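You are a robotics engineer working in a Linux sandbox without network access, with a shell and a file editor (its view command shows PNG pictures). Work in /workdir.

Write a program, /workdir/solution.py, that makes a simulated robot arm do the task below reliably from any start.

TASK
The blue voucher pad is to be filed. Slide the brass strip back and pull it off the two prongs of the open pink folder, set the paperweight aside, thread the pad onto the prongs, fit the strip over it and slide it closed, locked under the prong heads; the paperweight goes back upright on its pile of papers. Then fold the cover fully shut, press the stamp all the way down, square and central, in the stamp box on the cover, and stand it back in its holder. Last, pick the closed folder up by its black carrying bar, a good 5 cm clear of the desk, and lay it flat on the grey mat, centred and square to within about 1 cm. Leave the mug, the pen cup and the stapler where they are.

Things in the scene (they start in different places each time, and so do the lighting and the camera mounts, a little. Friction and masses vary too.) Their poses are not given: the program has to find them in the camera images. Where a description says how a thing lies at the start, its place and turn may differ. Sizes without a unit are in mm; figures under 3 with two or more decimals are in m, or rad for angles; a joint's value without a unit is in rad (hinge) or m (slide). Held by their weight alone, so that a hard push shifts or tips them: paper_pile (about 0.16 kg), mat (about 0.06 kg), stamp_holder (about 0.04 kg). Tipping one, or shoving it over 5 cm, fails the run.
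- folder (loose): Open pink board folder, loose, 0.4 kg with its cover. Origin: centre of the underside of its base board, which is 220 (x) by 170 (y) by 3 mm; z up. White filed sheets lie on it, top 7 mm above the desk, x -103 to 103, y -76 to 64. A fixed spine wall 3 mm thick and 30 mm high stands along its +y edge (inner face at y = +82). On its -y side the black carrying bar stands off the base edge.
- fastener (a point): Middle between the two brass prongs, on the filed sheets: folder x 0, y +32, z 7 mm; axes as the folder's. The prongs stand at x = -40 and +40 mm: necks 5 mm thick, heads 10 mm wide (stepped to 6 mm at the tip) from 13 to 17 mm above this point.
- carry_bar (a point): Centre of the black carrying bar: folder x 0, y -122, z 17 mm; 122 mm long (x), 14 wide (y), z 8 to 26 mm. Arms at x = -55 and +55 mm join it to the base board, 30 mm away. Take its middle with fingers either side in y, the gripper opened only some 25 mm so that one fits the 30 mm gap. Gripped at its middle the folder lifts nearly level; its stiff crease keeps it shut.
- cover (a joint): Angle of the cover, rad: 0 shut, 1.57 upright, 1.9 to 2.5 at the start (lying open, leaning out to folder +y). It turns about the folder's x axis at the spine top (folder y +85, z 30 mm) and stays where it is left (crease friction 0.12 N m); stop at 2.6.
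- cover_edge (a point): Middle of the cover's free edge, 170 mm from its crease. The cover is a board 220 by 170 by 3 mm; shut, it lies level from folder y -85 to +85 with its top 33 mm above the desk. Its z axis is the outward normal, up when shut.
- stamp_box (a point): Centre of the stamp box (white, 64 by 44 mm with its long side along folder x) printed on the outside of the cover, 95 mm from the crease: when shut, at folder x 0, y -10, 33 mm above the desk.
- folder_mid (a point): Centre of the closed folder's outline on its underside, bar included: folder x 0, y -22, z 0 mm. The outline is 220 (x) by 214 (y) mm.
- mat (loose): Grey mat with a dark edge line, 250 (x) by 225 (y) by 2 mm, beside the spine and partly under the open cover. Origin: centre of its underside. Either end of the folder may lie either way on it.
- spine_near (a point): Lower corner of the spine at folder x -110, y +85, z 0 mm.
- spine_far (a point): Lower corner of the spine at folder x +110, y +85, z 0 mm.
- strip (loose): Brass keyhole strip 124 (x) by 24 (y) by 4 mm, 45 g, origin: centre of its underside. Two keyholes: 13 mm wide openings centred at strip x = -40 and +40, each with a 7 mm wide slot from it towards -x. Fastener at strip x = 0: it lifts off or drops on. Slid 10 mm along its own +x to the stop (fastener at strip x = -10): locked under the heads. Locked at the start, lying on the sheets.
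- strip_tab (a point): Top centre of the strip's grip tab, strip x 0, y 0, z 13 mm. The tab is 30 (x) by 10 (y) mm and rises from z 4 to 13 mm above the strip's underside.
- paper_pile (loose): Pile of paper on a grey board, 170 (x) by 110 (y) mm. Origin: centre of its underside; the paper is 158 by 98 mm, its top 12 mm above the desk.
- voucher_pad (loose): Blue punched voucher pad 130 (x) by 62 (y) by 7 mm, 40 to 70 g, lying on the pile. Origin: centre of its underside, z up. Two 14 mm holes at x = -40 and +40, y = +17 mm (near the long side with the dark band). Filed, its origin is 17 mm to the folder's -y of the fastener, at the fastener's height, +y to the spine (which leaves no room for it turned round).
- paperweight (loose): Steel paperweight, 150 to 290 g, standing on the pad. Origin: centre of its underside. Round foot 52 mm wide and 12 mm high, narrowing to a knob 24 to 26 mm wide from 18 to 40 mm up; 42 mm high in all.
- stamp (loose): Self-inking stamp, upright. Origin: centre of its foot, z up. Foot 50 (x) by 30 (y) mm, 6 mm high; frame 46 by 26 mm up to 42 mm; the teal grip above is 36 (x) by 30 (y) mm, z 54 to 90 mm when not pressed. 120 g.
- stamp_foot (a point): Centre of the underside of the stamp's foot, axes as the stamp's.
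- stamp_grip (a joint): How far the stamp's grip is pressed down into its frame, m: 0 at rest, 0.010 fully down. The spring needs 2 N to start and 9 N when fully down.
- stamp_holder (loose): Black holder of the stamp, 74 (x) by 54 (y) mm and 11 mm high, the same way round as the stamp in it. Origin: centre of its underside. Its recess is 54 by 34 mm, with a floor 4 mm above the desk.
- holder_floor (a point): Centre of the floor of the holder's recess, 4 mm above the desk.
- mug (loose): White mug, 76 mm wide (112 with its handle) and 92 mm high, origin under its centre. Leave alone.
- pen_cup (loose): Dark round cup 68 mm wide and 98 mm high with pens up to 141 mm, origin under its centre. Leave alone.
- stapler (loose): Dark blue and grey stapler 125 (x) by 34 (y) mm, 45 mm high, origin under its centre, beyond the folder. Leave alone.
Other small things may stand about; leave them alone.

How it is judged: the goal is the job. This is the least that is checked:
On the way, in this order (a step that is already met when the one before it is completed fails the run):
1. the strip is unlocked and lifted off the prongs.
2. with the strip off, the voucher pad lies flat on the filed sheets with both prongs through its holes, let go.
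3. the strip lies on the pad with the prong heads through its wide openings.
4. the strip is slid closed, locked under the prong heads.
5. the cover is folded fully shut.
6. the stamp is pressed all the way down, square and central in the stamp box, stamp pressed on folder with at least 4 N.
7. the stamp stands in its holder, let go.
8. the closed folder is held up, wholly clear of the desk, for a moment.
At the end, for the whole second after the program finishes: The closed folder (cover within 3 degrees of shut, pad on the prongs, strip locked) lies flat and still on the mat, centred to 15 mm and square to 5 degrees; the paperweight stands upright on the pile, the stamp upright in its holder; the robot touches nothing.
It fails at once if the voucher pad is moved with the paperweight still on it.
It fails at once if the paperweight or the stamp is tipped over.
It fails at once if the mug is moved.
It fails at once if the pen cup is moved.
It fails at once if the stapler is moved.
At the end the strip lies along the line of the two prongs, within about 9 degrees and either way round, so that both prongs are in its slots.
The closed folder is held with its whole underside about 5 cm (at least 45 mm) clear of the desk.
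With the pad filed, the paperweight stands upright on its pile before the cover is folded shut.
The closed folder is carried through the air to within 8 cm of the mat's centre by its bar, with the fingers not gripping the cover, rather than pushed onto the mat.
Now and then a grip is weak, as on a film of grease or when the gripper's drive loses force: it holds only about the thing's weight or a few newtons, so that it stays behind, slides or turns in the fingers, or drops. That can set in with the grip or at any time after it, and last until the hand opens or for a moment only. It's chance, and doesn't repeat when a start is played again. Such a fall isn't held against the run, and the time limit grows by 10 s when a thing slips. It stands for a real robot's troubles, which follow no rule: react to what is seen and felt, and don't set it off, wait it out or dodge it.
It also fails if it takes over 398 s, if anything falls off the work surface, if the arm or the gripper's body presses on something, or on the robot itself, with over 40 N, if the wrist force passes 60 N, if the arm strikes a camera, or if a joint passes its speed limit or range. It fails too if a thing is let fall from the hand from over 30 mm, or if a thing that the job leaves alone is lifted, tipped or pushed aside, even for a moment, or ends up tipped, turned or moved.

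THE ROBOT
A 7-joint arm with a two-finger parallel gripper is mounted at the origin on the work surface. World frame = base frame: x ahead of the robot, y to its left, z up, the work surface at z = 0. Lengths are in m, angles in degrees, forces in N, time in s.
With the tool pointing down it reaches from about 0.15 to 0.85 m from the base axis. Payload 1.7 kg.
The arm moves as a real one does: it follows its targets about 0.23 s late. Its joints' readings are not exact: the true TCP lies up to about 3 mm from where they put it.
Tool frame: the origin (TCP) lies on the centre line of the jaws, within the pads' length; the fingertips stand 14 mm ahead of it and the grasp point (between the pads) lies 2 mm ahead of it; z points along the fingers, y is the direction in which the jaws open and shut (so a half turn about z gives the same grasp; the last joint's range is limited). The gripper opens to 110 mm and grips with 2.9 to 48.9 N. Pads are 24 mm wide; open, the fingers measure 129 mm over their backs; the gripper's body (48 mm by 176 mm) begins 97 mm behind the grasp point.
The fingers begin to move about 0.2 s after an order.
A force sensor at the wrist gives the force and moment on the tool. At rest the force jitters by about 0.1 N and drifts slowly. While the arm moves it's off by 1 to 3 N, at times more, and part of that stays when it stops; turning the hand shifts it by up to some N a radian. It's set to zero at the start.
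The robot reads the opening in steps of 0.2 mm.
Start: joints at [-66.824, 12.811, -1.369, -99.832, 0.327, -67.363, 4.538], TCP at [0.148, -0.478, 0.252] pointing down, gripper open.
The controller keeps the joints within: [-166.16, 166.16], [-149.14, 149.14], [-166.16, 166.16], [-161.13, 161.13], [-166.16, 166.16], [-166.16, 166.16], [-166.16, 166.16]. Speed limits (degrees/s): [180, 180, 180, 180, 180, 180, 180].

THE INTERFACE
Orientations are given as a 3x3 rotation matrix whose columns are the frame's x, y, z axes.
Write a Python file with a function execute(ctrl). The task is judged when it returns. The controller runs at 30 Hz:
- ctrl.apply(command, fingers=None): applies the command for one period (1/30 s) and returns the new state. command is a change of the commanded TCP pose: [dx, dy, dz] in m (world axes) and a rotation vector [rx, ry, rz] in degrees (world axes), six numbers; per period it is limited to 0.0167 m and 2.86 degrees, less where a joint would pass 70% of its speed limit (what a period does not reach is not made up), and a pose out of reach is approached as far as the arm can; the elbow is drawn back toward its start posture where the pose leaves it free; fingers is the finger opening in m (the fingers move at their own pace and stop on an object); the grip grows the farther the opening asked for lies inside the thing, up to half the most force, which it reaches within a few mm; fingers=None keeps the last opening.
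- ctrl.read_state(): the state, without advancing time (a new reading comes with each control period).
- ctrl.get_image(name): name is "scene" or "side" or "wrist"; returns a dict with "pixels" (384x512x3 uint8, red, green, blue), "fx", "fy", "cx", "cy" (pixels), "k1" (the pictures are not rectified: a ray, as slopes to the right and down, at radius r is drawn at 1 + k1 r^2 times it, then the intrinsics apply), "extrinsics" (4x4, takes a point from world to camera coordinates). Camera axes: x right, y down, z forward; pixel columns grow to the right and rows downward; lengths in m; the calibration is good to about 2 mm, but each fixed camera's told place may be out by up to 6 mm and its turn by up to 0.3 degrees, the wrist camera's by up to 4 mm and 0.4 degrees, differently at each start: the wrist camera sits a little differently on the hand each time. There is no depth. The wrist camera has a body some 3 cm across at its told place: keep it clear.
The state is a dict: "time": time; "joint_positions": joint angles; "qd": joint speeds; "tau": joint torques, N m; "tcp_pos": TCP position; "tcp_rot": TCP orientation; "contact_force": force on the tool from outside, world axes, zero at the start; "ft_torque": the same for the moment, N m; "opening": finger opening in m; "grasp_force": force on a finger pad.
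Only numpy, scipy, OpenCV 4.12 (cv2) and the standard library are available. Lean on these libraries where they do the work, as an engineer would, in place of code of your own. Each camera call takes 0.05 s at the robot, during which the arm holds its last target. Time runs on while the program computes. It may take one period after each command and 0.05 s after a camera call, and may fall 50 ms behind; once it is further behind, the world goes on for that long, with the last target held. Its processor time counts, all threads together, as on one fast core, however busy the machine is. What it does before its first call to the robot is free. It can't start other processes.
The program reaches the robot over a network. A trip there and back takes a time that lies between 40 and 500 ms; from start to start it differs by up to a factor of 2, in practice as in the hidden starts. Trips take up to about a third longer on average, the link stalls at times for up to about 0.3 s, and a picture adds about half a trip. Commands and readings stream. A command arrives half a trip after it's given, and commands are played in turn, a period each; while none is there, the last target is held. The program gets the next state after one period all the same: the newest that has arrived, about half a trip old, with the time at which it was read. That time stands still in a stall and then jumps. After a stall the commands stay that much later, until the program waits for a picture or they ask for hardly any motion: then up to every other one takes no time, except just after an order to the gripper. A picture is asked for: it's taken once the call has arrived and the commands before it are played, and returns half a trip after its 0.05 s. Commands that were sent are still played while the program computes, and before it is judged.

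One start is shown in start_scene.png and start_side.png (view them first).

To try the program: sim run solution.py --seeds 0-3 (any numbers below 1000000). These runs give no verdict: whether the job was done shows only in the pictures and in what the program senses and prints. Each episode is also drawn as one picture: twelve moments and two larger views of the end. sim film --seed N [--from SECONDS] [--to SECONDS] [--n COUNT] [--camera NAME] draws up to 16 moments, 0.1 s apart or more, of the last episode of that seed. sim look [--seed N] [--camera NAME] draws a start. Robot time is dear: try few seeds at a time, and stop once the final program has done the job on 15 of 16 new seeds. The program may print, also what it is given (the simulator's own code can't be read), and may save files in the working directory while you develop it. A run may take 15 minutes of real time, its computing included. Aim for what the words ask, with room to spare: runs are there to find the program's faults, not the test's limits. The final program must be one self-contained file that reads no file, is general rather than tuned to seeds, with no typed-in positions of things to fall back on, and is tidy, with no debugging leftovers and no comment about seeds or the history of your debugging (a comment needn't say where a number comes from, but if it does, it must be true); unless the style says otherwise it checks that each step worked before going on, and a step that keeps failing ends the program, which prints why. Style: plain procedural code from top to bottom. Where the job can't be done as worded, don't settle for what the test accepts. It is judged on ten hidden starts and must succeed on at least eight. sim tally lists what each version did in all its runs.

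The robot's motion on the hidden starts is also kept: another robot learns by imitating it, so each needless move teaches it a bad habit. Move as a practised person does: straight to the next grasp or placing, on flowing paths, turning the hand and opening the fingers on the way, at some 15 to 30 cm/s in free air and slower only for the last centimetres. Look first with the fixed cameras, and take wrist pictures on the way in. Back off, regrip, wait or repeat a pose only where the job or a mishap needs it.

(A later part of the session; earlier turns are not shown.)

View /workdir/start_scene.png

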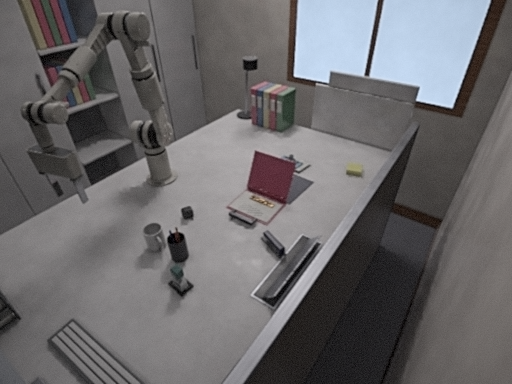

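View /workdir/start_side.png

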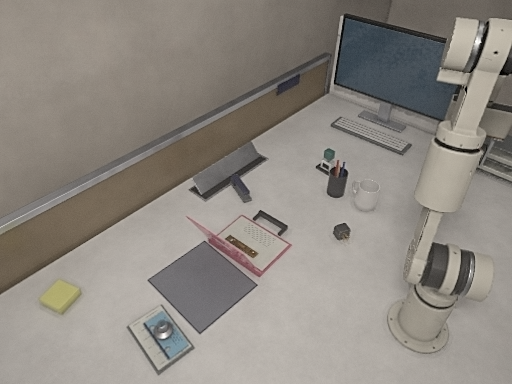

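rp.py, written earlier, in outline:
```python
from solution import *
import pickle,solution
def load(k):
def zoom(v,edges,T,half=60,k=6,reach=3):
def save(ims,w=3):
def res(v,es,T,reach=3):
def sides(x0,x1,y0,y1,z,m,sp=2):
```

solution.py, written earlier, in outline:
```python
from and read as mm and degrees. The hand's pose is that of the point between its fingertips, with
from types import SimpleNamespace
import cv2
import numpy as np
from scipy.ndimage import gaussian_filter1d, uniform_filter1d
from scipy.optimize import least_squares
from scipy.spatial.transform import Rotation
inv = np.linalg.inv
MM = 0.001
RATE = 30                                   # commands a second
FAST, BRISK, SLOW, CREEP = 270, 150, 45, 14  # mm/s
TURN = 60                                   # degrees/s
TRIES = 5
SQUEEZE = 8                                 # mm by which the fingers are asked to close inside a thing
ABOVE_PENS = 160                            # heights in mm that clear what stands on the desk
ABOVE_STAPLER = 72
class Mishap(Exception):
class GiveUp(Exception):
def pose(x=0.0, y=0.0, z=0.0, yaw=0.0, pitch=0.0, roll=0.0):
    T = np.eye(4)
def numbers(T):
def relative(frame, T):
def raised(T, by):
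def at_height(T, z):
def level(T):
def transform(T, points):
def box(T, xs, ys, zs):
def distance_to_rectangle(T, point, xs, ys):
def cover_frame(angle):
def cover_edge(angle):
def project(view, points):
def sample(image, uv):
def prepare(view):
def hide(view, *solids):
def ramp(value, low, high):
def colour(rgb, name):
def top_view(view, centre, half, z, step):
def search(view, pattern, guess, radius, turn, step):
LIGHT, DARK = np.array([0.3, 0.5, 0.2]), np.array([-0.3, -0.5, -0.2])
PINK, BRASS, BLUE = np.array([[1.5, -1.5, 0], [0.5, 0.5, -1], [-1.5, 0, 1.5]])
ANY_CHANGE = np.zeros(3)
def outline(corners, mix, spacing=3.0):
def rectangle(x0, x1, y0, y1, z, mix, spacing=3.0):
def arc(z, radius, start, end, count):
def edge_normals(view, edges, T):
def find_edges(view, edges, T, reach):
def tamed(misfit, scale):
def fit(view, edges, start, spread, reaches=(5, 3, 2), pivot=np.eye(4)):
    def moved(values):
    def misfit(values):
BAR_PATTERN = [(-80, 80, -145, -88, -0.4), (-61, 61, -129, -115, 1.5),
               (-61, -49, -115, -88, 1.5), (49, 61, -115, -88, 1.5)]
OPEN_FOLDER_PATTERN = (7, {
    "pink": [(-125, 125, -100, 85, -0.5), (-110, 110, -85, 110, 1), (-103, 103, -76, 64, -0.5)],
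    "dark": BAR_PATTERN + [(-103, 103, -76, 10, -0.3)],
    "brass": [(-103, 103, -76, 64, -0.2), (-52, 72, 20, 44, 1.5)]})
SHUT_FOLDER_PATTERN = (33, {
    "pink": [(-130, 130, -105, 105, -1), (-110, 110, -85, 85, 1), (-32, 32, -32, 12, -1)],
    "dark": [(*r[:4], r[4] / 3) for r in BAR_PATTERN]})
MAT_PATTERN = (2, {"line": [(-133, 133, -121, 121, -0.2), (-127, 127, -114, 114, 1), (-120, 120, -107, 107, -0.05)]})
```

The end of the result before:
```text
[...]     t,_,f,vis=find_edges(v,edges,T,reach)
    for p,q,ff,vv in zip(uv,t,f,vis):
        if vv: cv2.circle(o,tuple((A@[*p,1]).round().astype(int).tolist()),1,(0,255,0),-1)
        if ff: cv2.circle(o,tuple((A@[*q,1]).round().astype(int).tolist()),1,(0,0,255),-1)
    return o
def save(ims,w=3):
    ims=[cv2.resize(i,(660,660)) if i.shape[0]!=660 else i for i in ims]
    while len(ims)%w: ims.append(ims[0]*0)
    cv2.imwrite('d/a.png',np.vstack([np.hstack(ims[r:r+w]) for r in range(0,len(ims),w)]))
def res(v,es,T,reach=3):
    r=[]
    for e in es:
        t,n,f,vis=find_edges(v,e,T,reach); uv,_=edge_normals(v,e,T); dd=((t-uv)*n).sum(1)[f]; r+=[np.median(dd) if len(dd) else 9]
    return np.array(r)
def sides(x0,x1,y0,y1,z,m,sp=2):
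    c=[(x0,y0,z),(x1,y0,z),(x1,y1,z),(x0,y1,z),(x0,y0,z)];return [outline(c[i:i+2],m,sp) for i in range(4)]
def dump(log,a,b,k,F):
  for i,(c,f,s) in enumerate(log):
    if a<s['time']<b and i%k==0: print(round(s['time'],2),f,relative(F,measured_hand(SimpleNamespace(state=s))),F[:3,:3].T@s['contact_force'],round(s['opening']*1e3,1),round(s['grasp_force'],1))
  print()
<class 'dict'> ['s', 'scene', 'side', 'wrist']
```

```bash
cd /workdir && cat > t2.py <<'EOF'
from solution import *
import pickle
ims=[]
for k in range(16):
    d=pickle.load(open(f'd/s{k}.pkl','rb'))
    arm=SimpleNamespace(ctrl=SimpleNamespace(get_image=lambda n:d[n]))
    job=SimpleNamespace(**{n:SimpleNamespace() for n in 'strip weight pad folder pile mat'.split()})
    survey(arm,job); s=find_free_spot(job)
    print(k,relative(job.pile.pose,s)[:2].round(),numbers(s)[:2].round(),round(np.hypot(*numbers(s)[:2])),round(np.hypot(*numbers(job.pile.pose)[:2])))
    im=d['side']['pixels'][...,::-1].copy()
    p=project(d['side'],transform(s,np.zeros((1,3))))[0]; cv2.circle(im,tuple(p.round().astype(int).tolist()),8,(0,0,255),2)
    pts=[job.pad.pose]+[T for T,_ in round_cover(job,job.pad.pose)]
    uv=project(d['side'],np.array([at_height(T,0)[:3,3] for T in pts])).round().astype(np.int32); cv2.polylines(im,[uv],False,(0,255,0),1)
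    ims.append(im[110:,:400])
cv2.imwrite('d/a.png',np.vstack([np.hstack(ims[r:r+4]) for r in range(0,16,4)]))
EOF
python3 t2.py
```

View /workdir/d/a.png

```text
0 [  0. 110.] [530. 578.] 784 700
1 [  0. 110.] [444. 484.] 657 595
2 [-135.    0.] [400. 449.] 601 716
3 [  0. 110.] [463. 529.] 703 643
4 [  60. -110.] [566. 365.] 674 669
5 [135. -50.] [592. 422.] 727 664
6 [  0. 110.] [505. 502.] 712 643
7 [-135.  -50.] [328. 421.] 534 673
8 [135.  50.] [525. 462.] 699 576
9 [135.   0.] [546. 472.] 722 619
10 [-135.  -50.] [364. 431.] 564 702
11 [-60. 110.] [468. 555.] 726 702
12 [  0. 110.] [358. 456.] 580 497
13 [135. -50.] [572. 508.] 765 680
14 [135. -50.] [638. 399.] 753 698
15 [135. -50.] [583. 470.] 749 703
```

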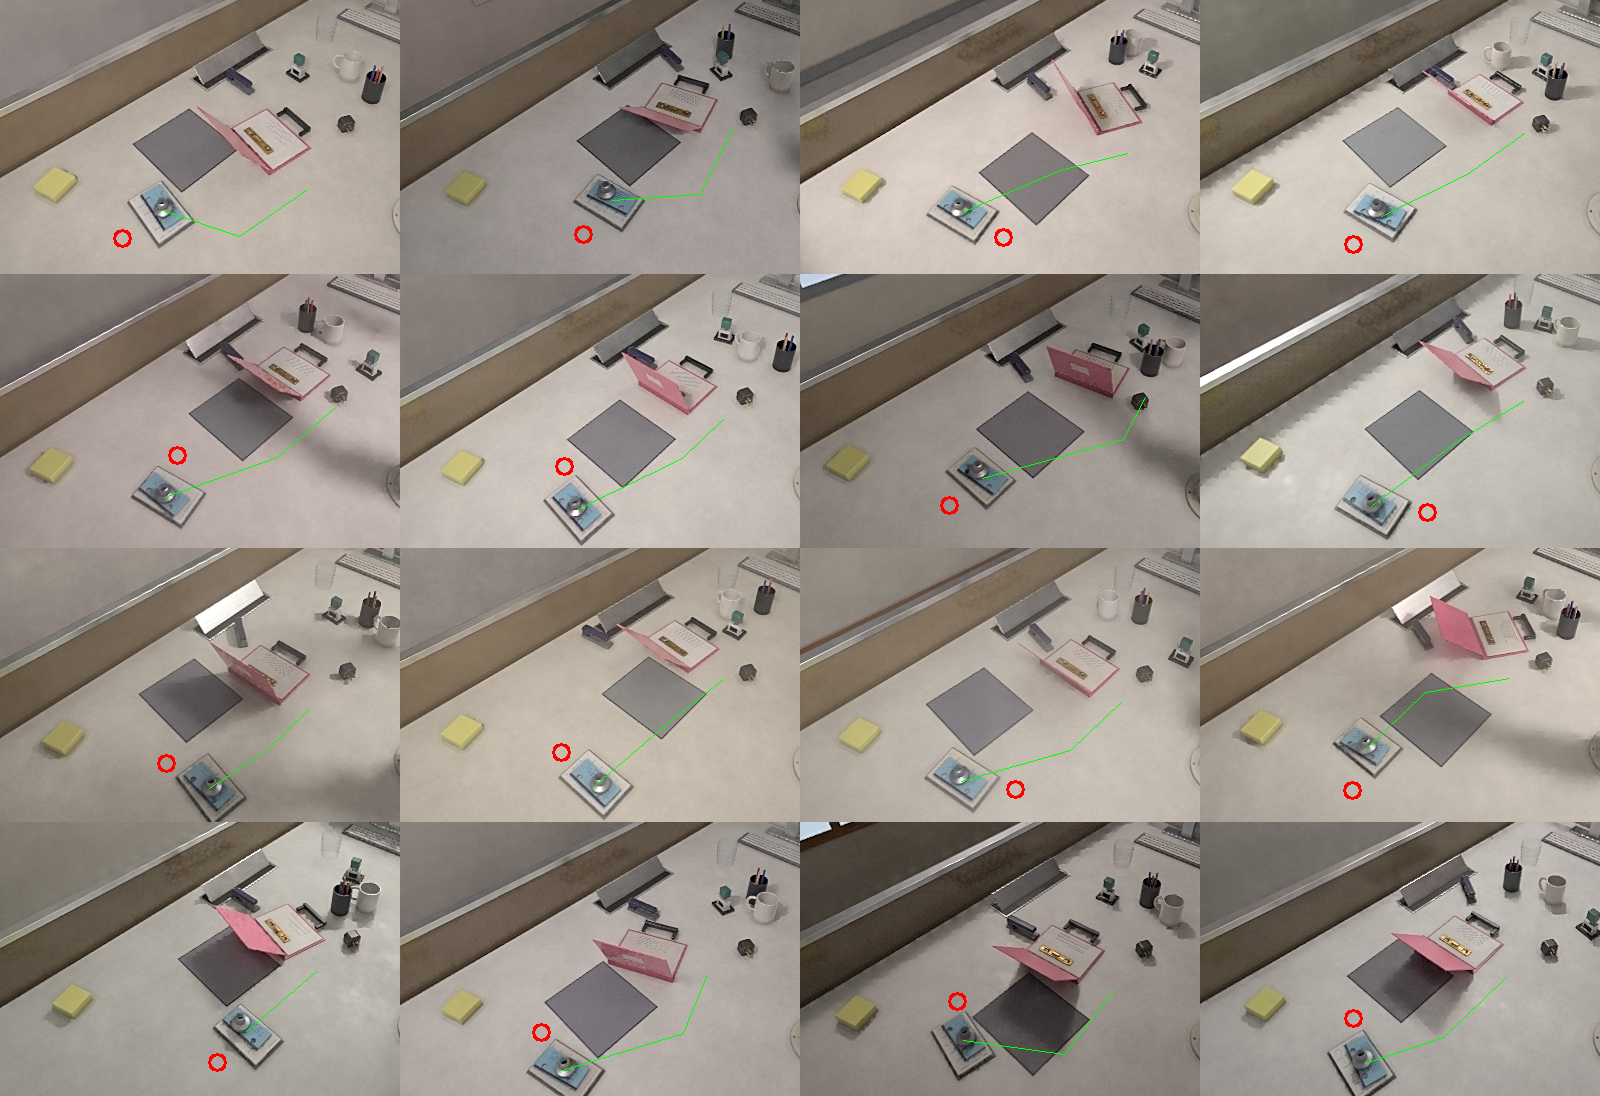

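```bash
cd /workdir && cat > rr.sh <<'EOF'
sim run solution.py --seeds $1 | grep -v ": done$" | grep -v "printed:"; sim tally | tail -1
EOF
bash rr.sh 104-107
```

```text
seed 104: ran (83.37 s, 1.08 s of it while the program computed)
  peaks (forces smoothed over 0.04 s; joint_speed as a share of its limit): {'wrist_N': 12.72, 'joint_speed': 0.23}
    the folder lies 1.6 mm and 0.4 degrees off the mat's centre and square
seed 105: ran (83.77 s, 1.06 s of it while the program computed)
  peaks (forces smoothed over 0.04 s; joint_speed as a share of its limit): {'wrist_N': 11.93, 'joint_speed': 0.28}
    the folder lies 1.0 mm and 0.7 degrees off the mat's centre and square
seed 106: ran (92.48 s, 1.0 s of it while the program computed)
  peaks (forces smoothed over 0.04 s; joint_speed as a share of its limit): {'wrist_N': 14.62, 'joint_speed': 0.31}
    the folder lies 1.3 mm and 0.3 degrees off the mat's centre and square
seed 107: ran (88.29 s, 1.02 s of it while the program computed)
  peaks (forces smoothed over 0.04 s; joint_speed as a share of its limit): {'wrist_N': 16.92, 'joint_speed': 0.25}
    the folder lies 3.3 mm and 0.4 degrees off the mat's centre and square
seed 104 drawn, picture: /workdir/pics/film_43_104.png
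seed 105 drawn, picture: /workdir/pics/film_43_105.png
seed 106 drawn, picture: /workdir/pics/film_43_106.png
seed 107 drawn, picture: /workdir/pics/film_43_107.png
4 run
version 12, solution.py as it stands: 4 runs, on seeds 104-107; peak wrist force 17 N, highest fall 36 mm, largest shift of a thing to be left alone 0 mm
```

```bash
cd /workdir && sim tally; sim --help; sim tally --help; ls -lat . | head -30; ls -lat d | head -12
```

View /workdir/pics/film_43_106.png

```text
version 1, probe.py: 2 runs, on seeds 0-1; peak wrist force 0 N, highest fall 0 mm, largest shift of a thing to be left alone 0 mm
version 2, probe.py: 16 runs, on seeds 0-15; peak wrist force 0 N, highest fall 0 mm, largest shift of a thing to be left alone 0 mm
version 3, probe.py: 1 runs, on seeds 0; peak wrist force 23 N, highest fall 0 mm, largest shift of a thing to be left alone 0 mm
version 4, dev.py: 1 runs, on seeds 0; peak wrist force 21 N, highest fall 0 mm, largest shift of a thing to be left alone 0 mm
version 5, dev.py: 1 runs, on seeds 0; peak wrist force 22 N, highest fall 1 mm, largest shift of a thing to be left alone 0 mm
version 6, dev.py: 1 runs, on seeds 12; peak wrist force 13 N, highest fall 0 mm, largest shift of a thing to be left alone 0 mm
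version 7, dev.py: 3 runs, on seeds 11-13; peak wrist force 32 N, highest fall 1 mm, largest shift of a thing to be left alone 15 mm
version 8, dev.py: 4 runs, on seeds 5-7,11; peak wrist force 29 N, highest fall 8 mm, largest shift of a thing to be left alone 0 mm
version 9, dev.py: 4 runs, on seeds 7-10; peak wrist force 20 N, highest fall 1 mm, largest shift of a thing to be left alone 0 mm
version 10, dev.py: 2 runs, on seeds 1-2; peak wrist force 26 N, highest fall 52 mm, largest shift of a thing to be left alone 0 mm
version 11, solution.py: 4 runs, on seeds 100-103; peak wrist force 20 N, highest fall 36 mm, largest shift of a thing to be left alone 0 mm
version 12, solution.py as it stands: 4 runs, on seeds 104-107; peak wrist force 17 N, highest fall 36 mm, largest shift of a thing to be left alone 0 mm
usage: sim [-h] {run,look,film,tally} ...

positional arguments:
  {run,look,film,tally}

options:
  -h, --help            show this help message and exit
usage: sim tally [-h] [program]

positional arguments:
  program

options:
  -h, --help  show this help message and exit
total 792
drwxr-xr-x  2 agent agent   4096 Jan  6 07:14 pics
-rw-r--r--  1 agent agent     93 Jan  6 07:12 rr.sh
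drwxr-xr-x  4 agent agent   4096 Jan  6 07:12 .
-rw-r--r--  1 agent agent    962 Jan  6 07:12 t2.py
-rw-r--r--  1 agent agent  48594 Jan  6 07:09 solution.py
-rw-r--r--  1 agent agent    826 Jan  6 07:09 t.py
-rw-r--r--  1 agent agent  50104 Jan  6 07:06 solution_debug.py
-rw-r--r--  1 agent agent     83 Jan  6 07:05 t6.py
drwxr-xr-x  2 agent agent   4096 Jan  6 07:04 d
-rw-r--r--  1 agent agent  51782 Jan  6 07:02 dev.py
-rw-r--r--  1 agent agent    884 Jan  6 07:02 inj1.py
-rw-r--r--  1 agent agent    812 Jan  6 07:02 inj.py
-rw-r--r--  1 agent agent   1703 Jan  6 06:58 t7.py
-rw-r--r--  1 agent agent   1951 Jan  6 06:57 rp.py
-rw-r--r--  1 agent agent    245 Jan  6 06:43 ed.py
-rw-r--r--  1 agent agent    457 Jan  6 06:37 mont.py
-rw-r--r--  1 agent agent    936 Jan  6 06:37 mkdev.py
-rw-r--r--  1 agent agent   1165 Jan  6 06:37 t5.py
-rw-r--r--  1 agent agent   2765 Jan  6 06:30 t4.py
-rw-r--r--  1 agent agent   2775 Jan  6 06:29 t3.py
-rw-r--r--  1 agent agent   1187 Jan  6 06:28 t1.py
-rw-r--r--  1 agent agent   9979 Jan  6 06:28 p1.py
-rw-r--r--  1 agent agent   1662 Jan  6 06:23 probe.py
-rw-r--r--  1 agent agent    472 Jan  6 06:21 tl.py
-rw-r--r--  1 agent agent   2693 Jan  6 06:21 o.txt
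drwxr-xr-x 23 root  root    4096 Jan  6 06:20 ..
-rw-r--r--  1 agent agent 287181 Jan  1  1970 start_scene.png
-rw-r--r--  1 agent agent 261681 Jan  1  1970 start_side.png
total 227892
drwxr-xr-x 4 agent agent     4096 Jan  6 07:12 ..
-rw-r--r-- 1 agent agent  2688145 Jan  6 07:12 a.png
-rw-r--r-- 1 agent agent 21781113 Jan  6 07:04 run_505527.pkl
drwxr-xr-x 2 agent agent     4096 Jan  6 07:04 .
-rw-r--r-- 1 agent agent  8627813 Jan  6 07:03 run_497252.pkl
-rw-r--r-- 1 agent agent 16574000 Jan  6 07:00 run_504641.pkl
-rw-r--r-- 1 agent agent 13890231 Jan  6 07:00 run_520430.pkl
-rw-r--r-- 1 agent agent 13900695 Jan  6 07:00 run_476334.pkl
-rw-r--r-- 1 agent agent 13933064 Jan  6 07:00 run_531136.pkl
-rw-r--r-- 1 agent agent 14631826 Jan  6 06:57 run_503549.pkl
-rw-r--r-- 1 agent agent 13898735 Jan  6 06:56 run_509349.pkl
```

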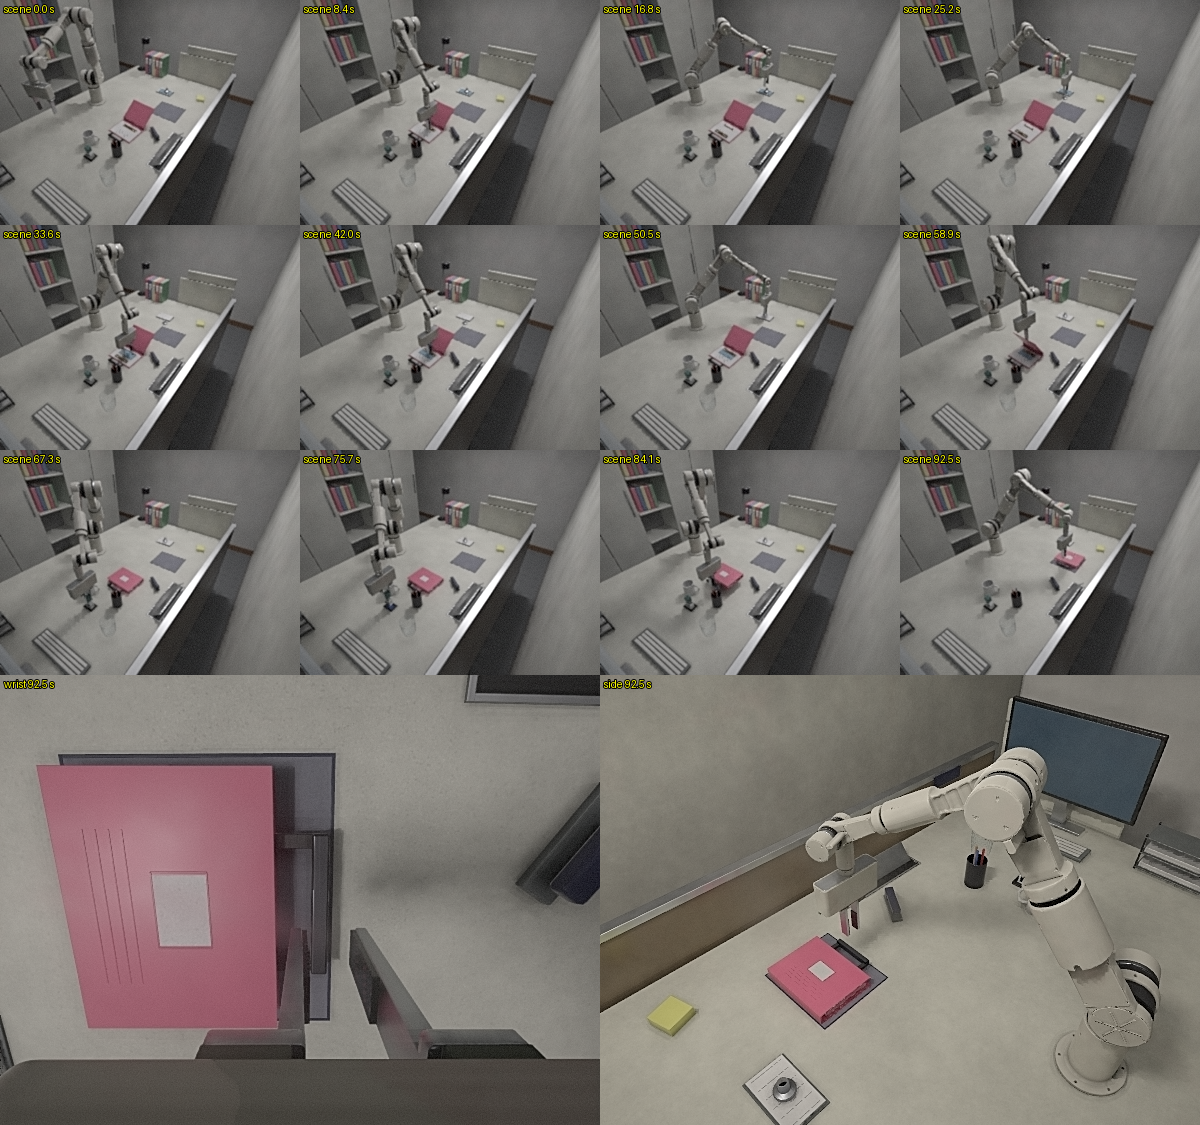

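```bash
cd /workdir && cat t7.py t6.py; ls -lat pics | head -30; ls -la /tmp/bash_jobs.$UID | tail -30
```

```text
from rp import *
data=[]
for k,F in((504641,pose(568.28,-121.16,.97,-7.83)),(476660,pose(548.55,-153.02,.5,-33.87)),(503549,pose(551.39,-159.57,.59,15.33)),(509349,pose(553.58,-49.04,.69,1.07))):
    l,V=load(k);o=1 if k==503549 else 0;data.append((V,F,o))
for G,S in((1.6,1.4),(1.6,2.2),(1.6,3),(1.3,3),(1.0,3),(2.0,3),(1.6,4)):
    solution.G,solution.S=G,S;r=[];p=[]
    for V,F,o in data:
        T=F@pose(10,32,7);a,q=fit(V[3],STRIP_EDGES,T,FLAT,(3,2));b,_=fit(V[3],STRIP_EDGES,a,LYING,(2,2))
        row=[*relative(T,a)[[0,1,3]],q,relative(T,b)[2]]
        T=V[9+o]['hand']@pose(z=-5.3);a,q=fit(V[9+o],STRIP_EDGES,T,(5,.3,0,.3,0,0),(3,2));b,_=fit(V[9+o],STRIP_EDGES,a,(5,.3,3,.3,3,0),(2,2))
        row+=[relative(T,a)[1],q,*relative(T,b)[[2,4]]]
        T=V[7+o]['hand']@pose(z=-1.6);a,q=fit(V[7+o],PAD_EDGES,T,(5,.3,0,.3,0,0),(3,2));b,_=fit(V[7+o],PAD_EDGES,a,(5,.3,3,.3,3,0),(2,2))
        row+=[*relative(T,a)[:2],q,*relative(T,b)[[2,4]]]
        r.append(row)
    print(G,S,'\n',np.mean(r,0),'\n',np.std(r,0))
solution.G,solution.S=1.6,3
for k,idx,g in((504641,(16,17,18,19),pose(525,-420)),(476660,(14,),pose(590,-405)),(503549,(15,),pose(520,-415)),(509349,(14,),pose(580,-375)),(496109,(18,),pose(535,-440)),(482985,(14,),pose(520,-265)),(497042,(20,),pose(615,-235))):
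    l,V=load(k)
    for i in idx:
        view=V[i];rough,score=search(view,STAMP_PATTERN,at_height(g,4.7),45,0,2)
        around=hide(view,box(rough,(-21,21),(-21,21),(50,90)))
        fs=[fit(around,HOLDER_EDGES,rough@pose(0,0,-4,y),(2,2,0,5,0,0),(4,3,2)) for y in range(-48,49,8)]
        H,q=max(fs,key=lambda f:f[1]);print(k,i,round(score,2),numbers(H)[[0,1,3]],relative(H,rough)[:2],np.array([f[1] for f in fs]))
from rp import *
l,A=load(497252)
dump(l,24.3,26,2,pose(524.98,471.68,0.16,13.81))
total 53728
-rw-r--r-- 1 agent agent 1783873 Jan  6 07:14 film_43_107.png
drwxr-xr-x 2 agent agent    4096 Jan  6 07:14 .
-rw-r--r-- 1 agent agent 1806044 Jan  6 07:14 film_43_106.png
-rw-r--r-- 1 agent agent 1734693 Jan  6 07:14 film_43_105.png
-rw-r--r-- 1 agent agent 1771930 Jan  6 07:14 film_43_104.png
drwxr-xr-x 4 agent agent    4096 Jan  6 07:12 ..
-rw-r--r-- 1 agent agent 1175833 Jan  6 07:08 part_9_100.png
-rw-r--r-- 1 agent agent 1424093 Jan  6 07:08 part_8_100.png
-rw-r--r-- 1 agent agent 1469885 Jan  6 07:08 part_7_100.png
-rw-r--r-- 1 agent agent 1727426 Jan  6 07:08 film_39_103.png
-rw-r--r-- 1 agent agent 1765633 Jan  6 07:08 film_39_102.png
-rw-r--r-- 1 agent agent 1785578 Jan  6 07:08 film_39_101.png
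-rw-r--r-- 1 agent agent 1830990 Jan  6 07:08 film_39_100.png
-rw-r--r-- 1 agent agent 1050713 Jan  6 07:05 part_6_2.png
-rw-r--r-- 1 agent agent 1639768 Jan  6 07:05 film_35_2.png
-rw-r--r-- 1 agent agent 1843848 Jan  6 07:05 film_35_1.png
-rw-r--r-- 1 agent agent 1811294 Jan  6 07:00 film_33_10.png
-rw-r--r-- 1 agent agent 1774730 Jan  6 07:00 film_33_9.png
-rw-r--r-- 1 agent agent 1821063 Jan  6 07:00 film_33_8.png
-rw-r--r-- 1 agent agent 1756712 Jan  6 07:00 film_33_7.png
-rw-r--r-- 1 agent agent 1767629 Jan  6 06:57 film_29_7.png
-rw-r--r-- 1 agent agent 1859042 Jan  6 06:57 film_29_6.png
-rw-r--r-- 1 agent agent 1830989 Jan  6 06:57 film_29_5.png
-rw-r--r-- 1 agent agent 1812486 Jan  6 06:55 film_26_11.png
-rw-r--r-- 1 agent agent  922987 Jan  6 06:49 part_5_11.png
-rw-r--r-- 1 agent agent  728165 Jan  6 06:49 part_4_13.png
-rw-r--r-- 1 agent agent  736429 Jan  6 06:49 part_3_12.png
-rw-r--r-- 1 agent agent  723677 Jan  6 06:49 part_2_11.png
-rw-r--r-- 1 agent agent 1807847 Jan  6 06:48 film_25_13.png
total 12
drwx------ 3 agent agent 4096 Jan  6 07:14 .
drwxrwxrwt 6 root  root  4096 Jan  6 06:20 ..
drwx------ 2 agent agent 4096 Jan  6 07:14 6ac48c7cd541
```

```bash
cd /workdir && cat inj1.py mkdev.py; cat > t6.py <<'EOF'
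from rp import *
for k in (505527,497252):
    log,_=pickle.load(open(f'd/run_{k}.pkl','rb'))
    held=False
    for c,f,s in log:
        h=s['grasp_force']>3
        if h!=held: print(k,round(s['time'],2),'grip' if h else 'free',round(s['opening']*1e3,1),numbers(measured_hand(SimpleNamespace(state=s)))[:3])
        held=h
EOF
python3 t6.py
```

```text
PLANS=[[(10,45,0),(25,70,0),(62,330,0),(10,65,45),(30,6,0),(14,140,0)]]

# development only: open the fingers briefly at chosen moments to imitate a drop
PLAN=PLANS[0]
def _hook(s,cmd,f):
    st=s.log[-1][2] if s.log else None
    s.__dict__.setdefault('n',0);s.__dict__.setdefault('plan',list(PLAN));s.__dict__.setdefault('ask',None)
    if f is not None: s.ask=f; s.moved=np.zeros(3)
    elif s.ask is not None: s.moved=s.moved+np.array(cmd[:3])*1e3
    if s.n>0:
        s.n-=1
        return cmd,(s.wide if s.n else s.ask) if f is None else f
    if s.plan and st is not None and s.ask is not None and st['grasp_force']>10:
        w,dist,skip=s.plan[0]
        if abs(s.ask*1e3+8-w)<.6 and np.linalg.norm(s.moved)>dist and st['time']>skip:
            s.plan.pop(0);s.n=4;s.wide=(w+2.5)/1e3;print('INJECT',w,round(st['time'],1));return cmd,s.wide
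    return cmd,f
Rec.hook=_hook
import sys
extra=open(sys.argv[1]).read() if len(sys.argv)>1 else ''
open('dev.py','w').write(open('solution.py').read()+'''

np.set_printoptions(suppress=True,linewidth=200)
_execute=execute
class Rec:
    def __init__(s,c): s.c=c;s.log=[];s.pics=[]
    def apply(s,cmd,fingers=None):
        cmd,fingers=s.hook(cmd,fingers)
        st=s.c.apply(cmd,fingers); s.log.append((np.array(cmd),fingers,st)); return st
    def hook(s,cmd,fingers): return cmd,fingers
    def read_state(s): return s.c.read_state()
    def get_image(s,n):
        im=s.c.get_image(n); s.pics.append((n,im,s.c.read_state(),len(s.log))); return im
'''+extra+'''
def execute(ctrl):
    import pickle,traceback
    r=Rec(ctrl)
    try: _execute(r)
    except Exception: print(traceback.format_exc())
    finally:
        k=int(abs(r.pics[1][1]['extrinsics'][0][3])*1e6); print('KEY',k)
        pickle.dump((r.log,r.pics),open(f'/workdir/d/run_{k}.pkl','wb'))
''')
505527 6.89 grip 9.8 [556.38 -13.85  13.15]
505527 10.46 free 11.5 [558.73 -54.49  39.46]
505527 17.43 grip 9.8 [559.6  -56.63  13.02]
505527 20.07 free 11.0 [570.32 -97.59  13.55]
505527 25.27 grip 24.6 [481.56 367.05  40.34]
505527 26.74 free 26.2 [463.22 431.81  69.35]
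505527 33.77 grip 24.4 [456.85 459.53  21.68]
505527 36.75 free 25.1 [447.76 483.2   21.79]
505527 40.15 grip 61.8 [463.15 365.92  13.78]
505527 40.35 free 61.9 [463.2  365.92  13.81]
505527 45.42 grip 61.8 [463.11 364.49  13.72]
505527 47.79 free 62.2 [306.89  87.85  73.95]
505527 54.92 grip 61.8 [314.31  56.31   1.29]
505527 60.27 free 62.2 [550.62 -33.01   9.65]
505527 63.39 grip 9.8 [570.72 -97.91  13.67]
505527 64.77 free 10.3 [554.15 -42.85  39.83]
505527 71.89 grip 9.8 [552.03 -36.02  20.17]
505527 76.46 free 11.0 [556.57 -13.57  20.53]
505527 82.83 grip 24.6 [447.27 482.56  21.28]
505527 86.39 free 26.4 [467.03 374.71  33.67]
505527 92.58 grip 0.5 [563.49 -72.27  34.02]
505527 92.82 free 1.0 [563.58 -72.16  34.04]
505527 98.08 grip 29.9 [ 548.2  -286.64   48.4 ]
505527 98.88 free 30.4 [ 547.   -286.13   55.86]
505527 99.03 grip 29.9 [ 547.85 -286.49   77.52]
505527 107.15 free 30.5 [ 548.53 -286.78   72.81]
505527 112.33 grip 14.8 [ 590.26 -168.93    4.56]
505527 119.95 free 15.1 [577.27  54.61   9.88]
505527 124.64 grip 13.9 [578.03  54.02   6.05]
505527 129.27 free 14.8 [575.4   87.07   6.48]
497252 5.86 grip 9.8 [ 512.57 -109.3    12.67]
497252 9.23 free 10.8 [ 487.65 -137.16   38.7 ]
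497252 15.93 grip 9.8 [ 484.74 -142.38   12.6 ]
497252 18.52 free 11.0 [ 465.39 -179.98   13.08]
497252 24.35 grip 24.6 [528.61 473.45  40.11]
497252 25.78 free 25.1 [468.45 458.67  69.61]
497252 32.88 grip 50.5 [382.48 432.75  21.16]
497252 34.78 free 51.6 [382.6  432.84  21.16]
497252 38.99 grip 50.6 [381.93 432.98  21.25]
497252 40.92 free 53.1 [381.79 432.91  21.1 ]
497252 45.12 grip 50.5 [381.69 432.85  21.24]
497252 47.02 free 52.3 [381.53 432.78  21.15]
497252 51.08 grip 50.5 [381.98 433.15  21.2 ]
```

```bash
cd /workdir && cat > films.py <<'EOF'
import subprocess,sys,cv2,numpy as np
def film(seed,a,b,n,cam):
    o=subprocess.run(f'sim film --seed {seed} --from {a} --to {b} --n {n} --camera {cam}'.split(),capture_output=True,text=True).stdout
    return cv2.imread(o.split()[-1])
if __name__=='__main__':
    ims=[film(*a.split(',')) for a in sys.argv[1:]]
    w=max(i.shape[1] for i in ims)
    cv2.imwrite('d/a.png',np.vstack([np.pad(i,((0,0),(0,w-i.shape[1]),(0,0))) for i in ims]))
EOF
python3 films.py 104,75.5,81.5,8,wrist 105,76,82,8,wrist 106,84,90.5,8,wrist 107,80,86.5,8,wrist
```

View /workdir/d/a.png

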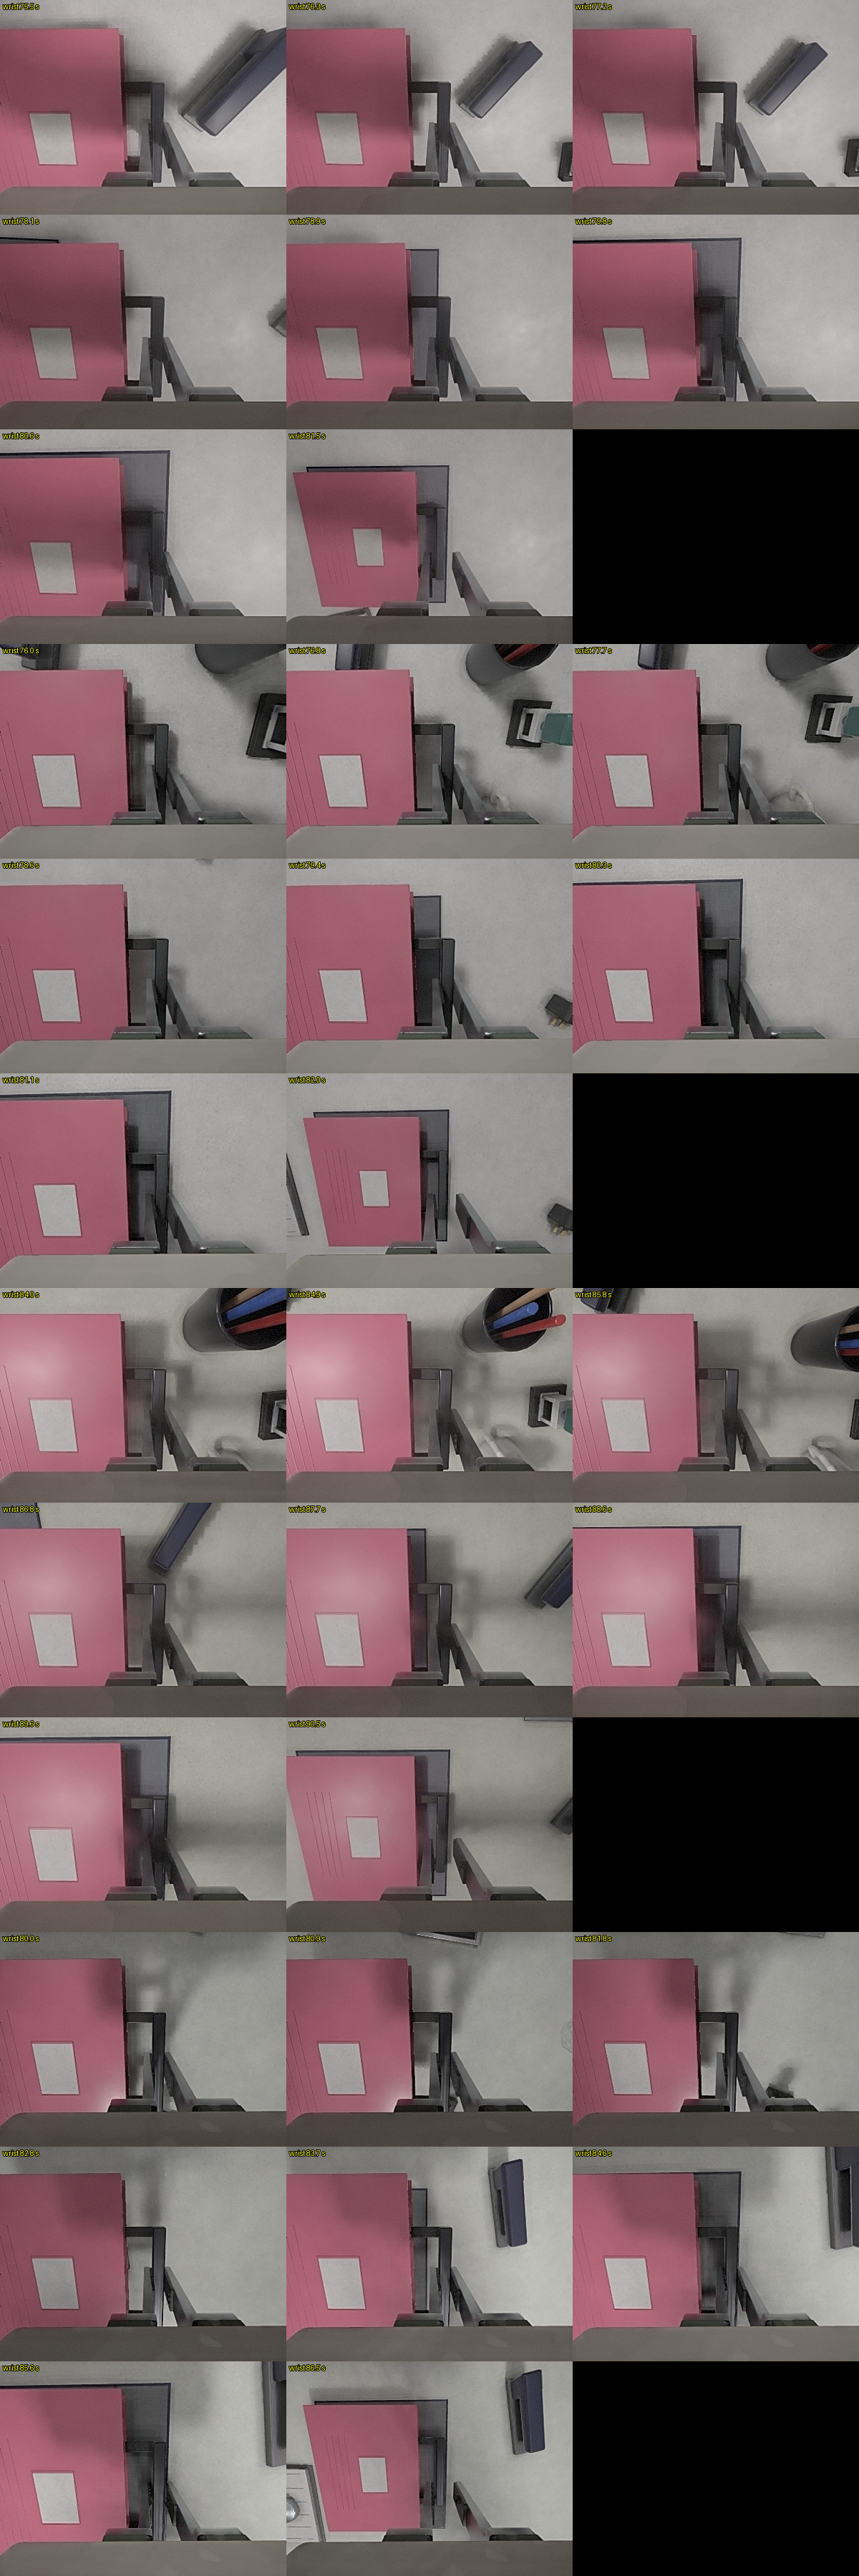

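```bash
cd /workdir && python3 films.py 104,59,71,12,wrist 105,59.5,71.5,12,wrist && cp d/a.png d/b.png && python3 films.py 106,66,79,12,wrist 107,63,76,12,wrist
```

View /workdir/d/b.png

View /workdir/d/a.png

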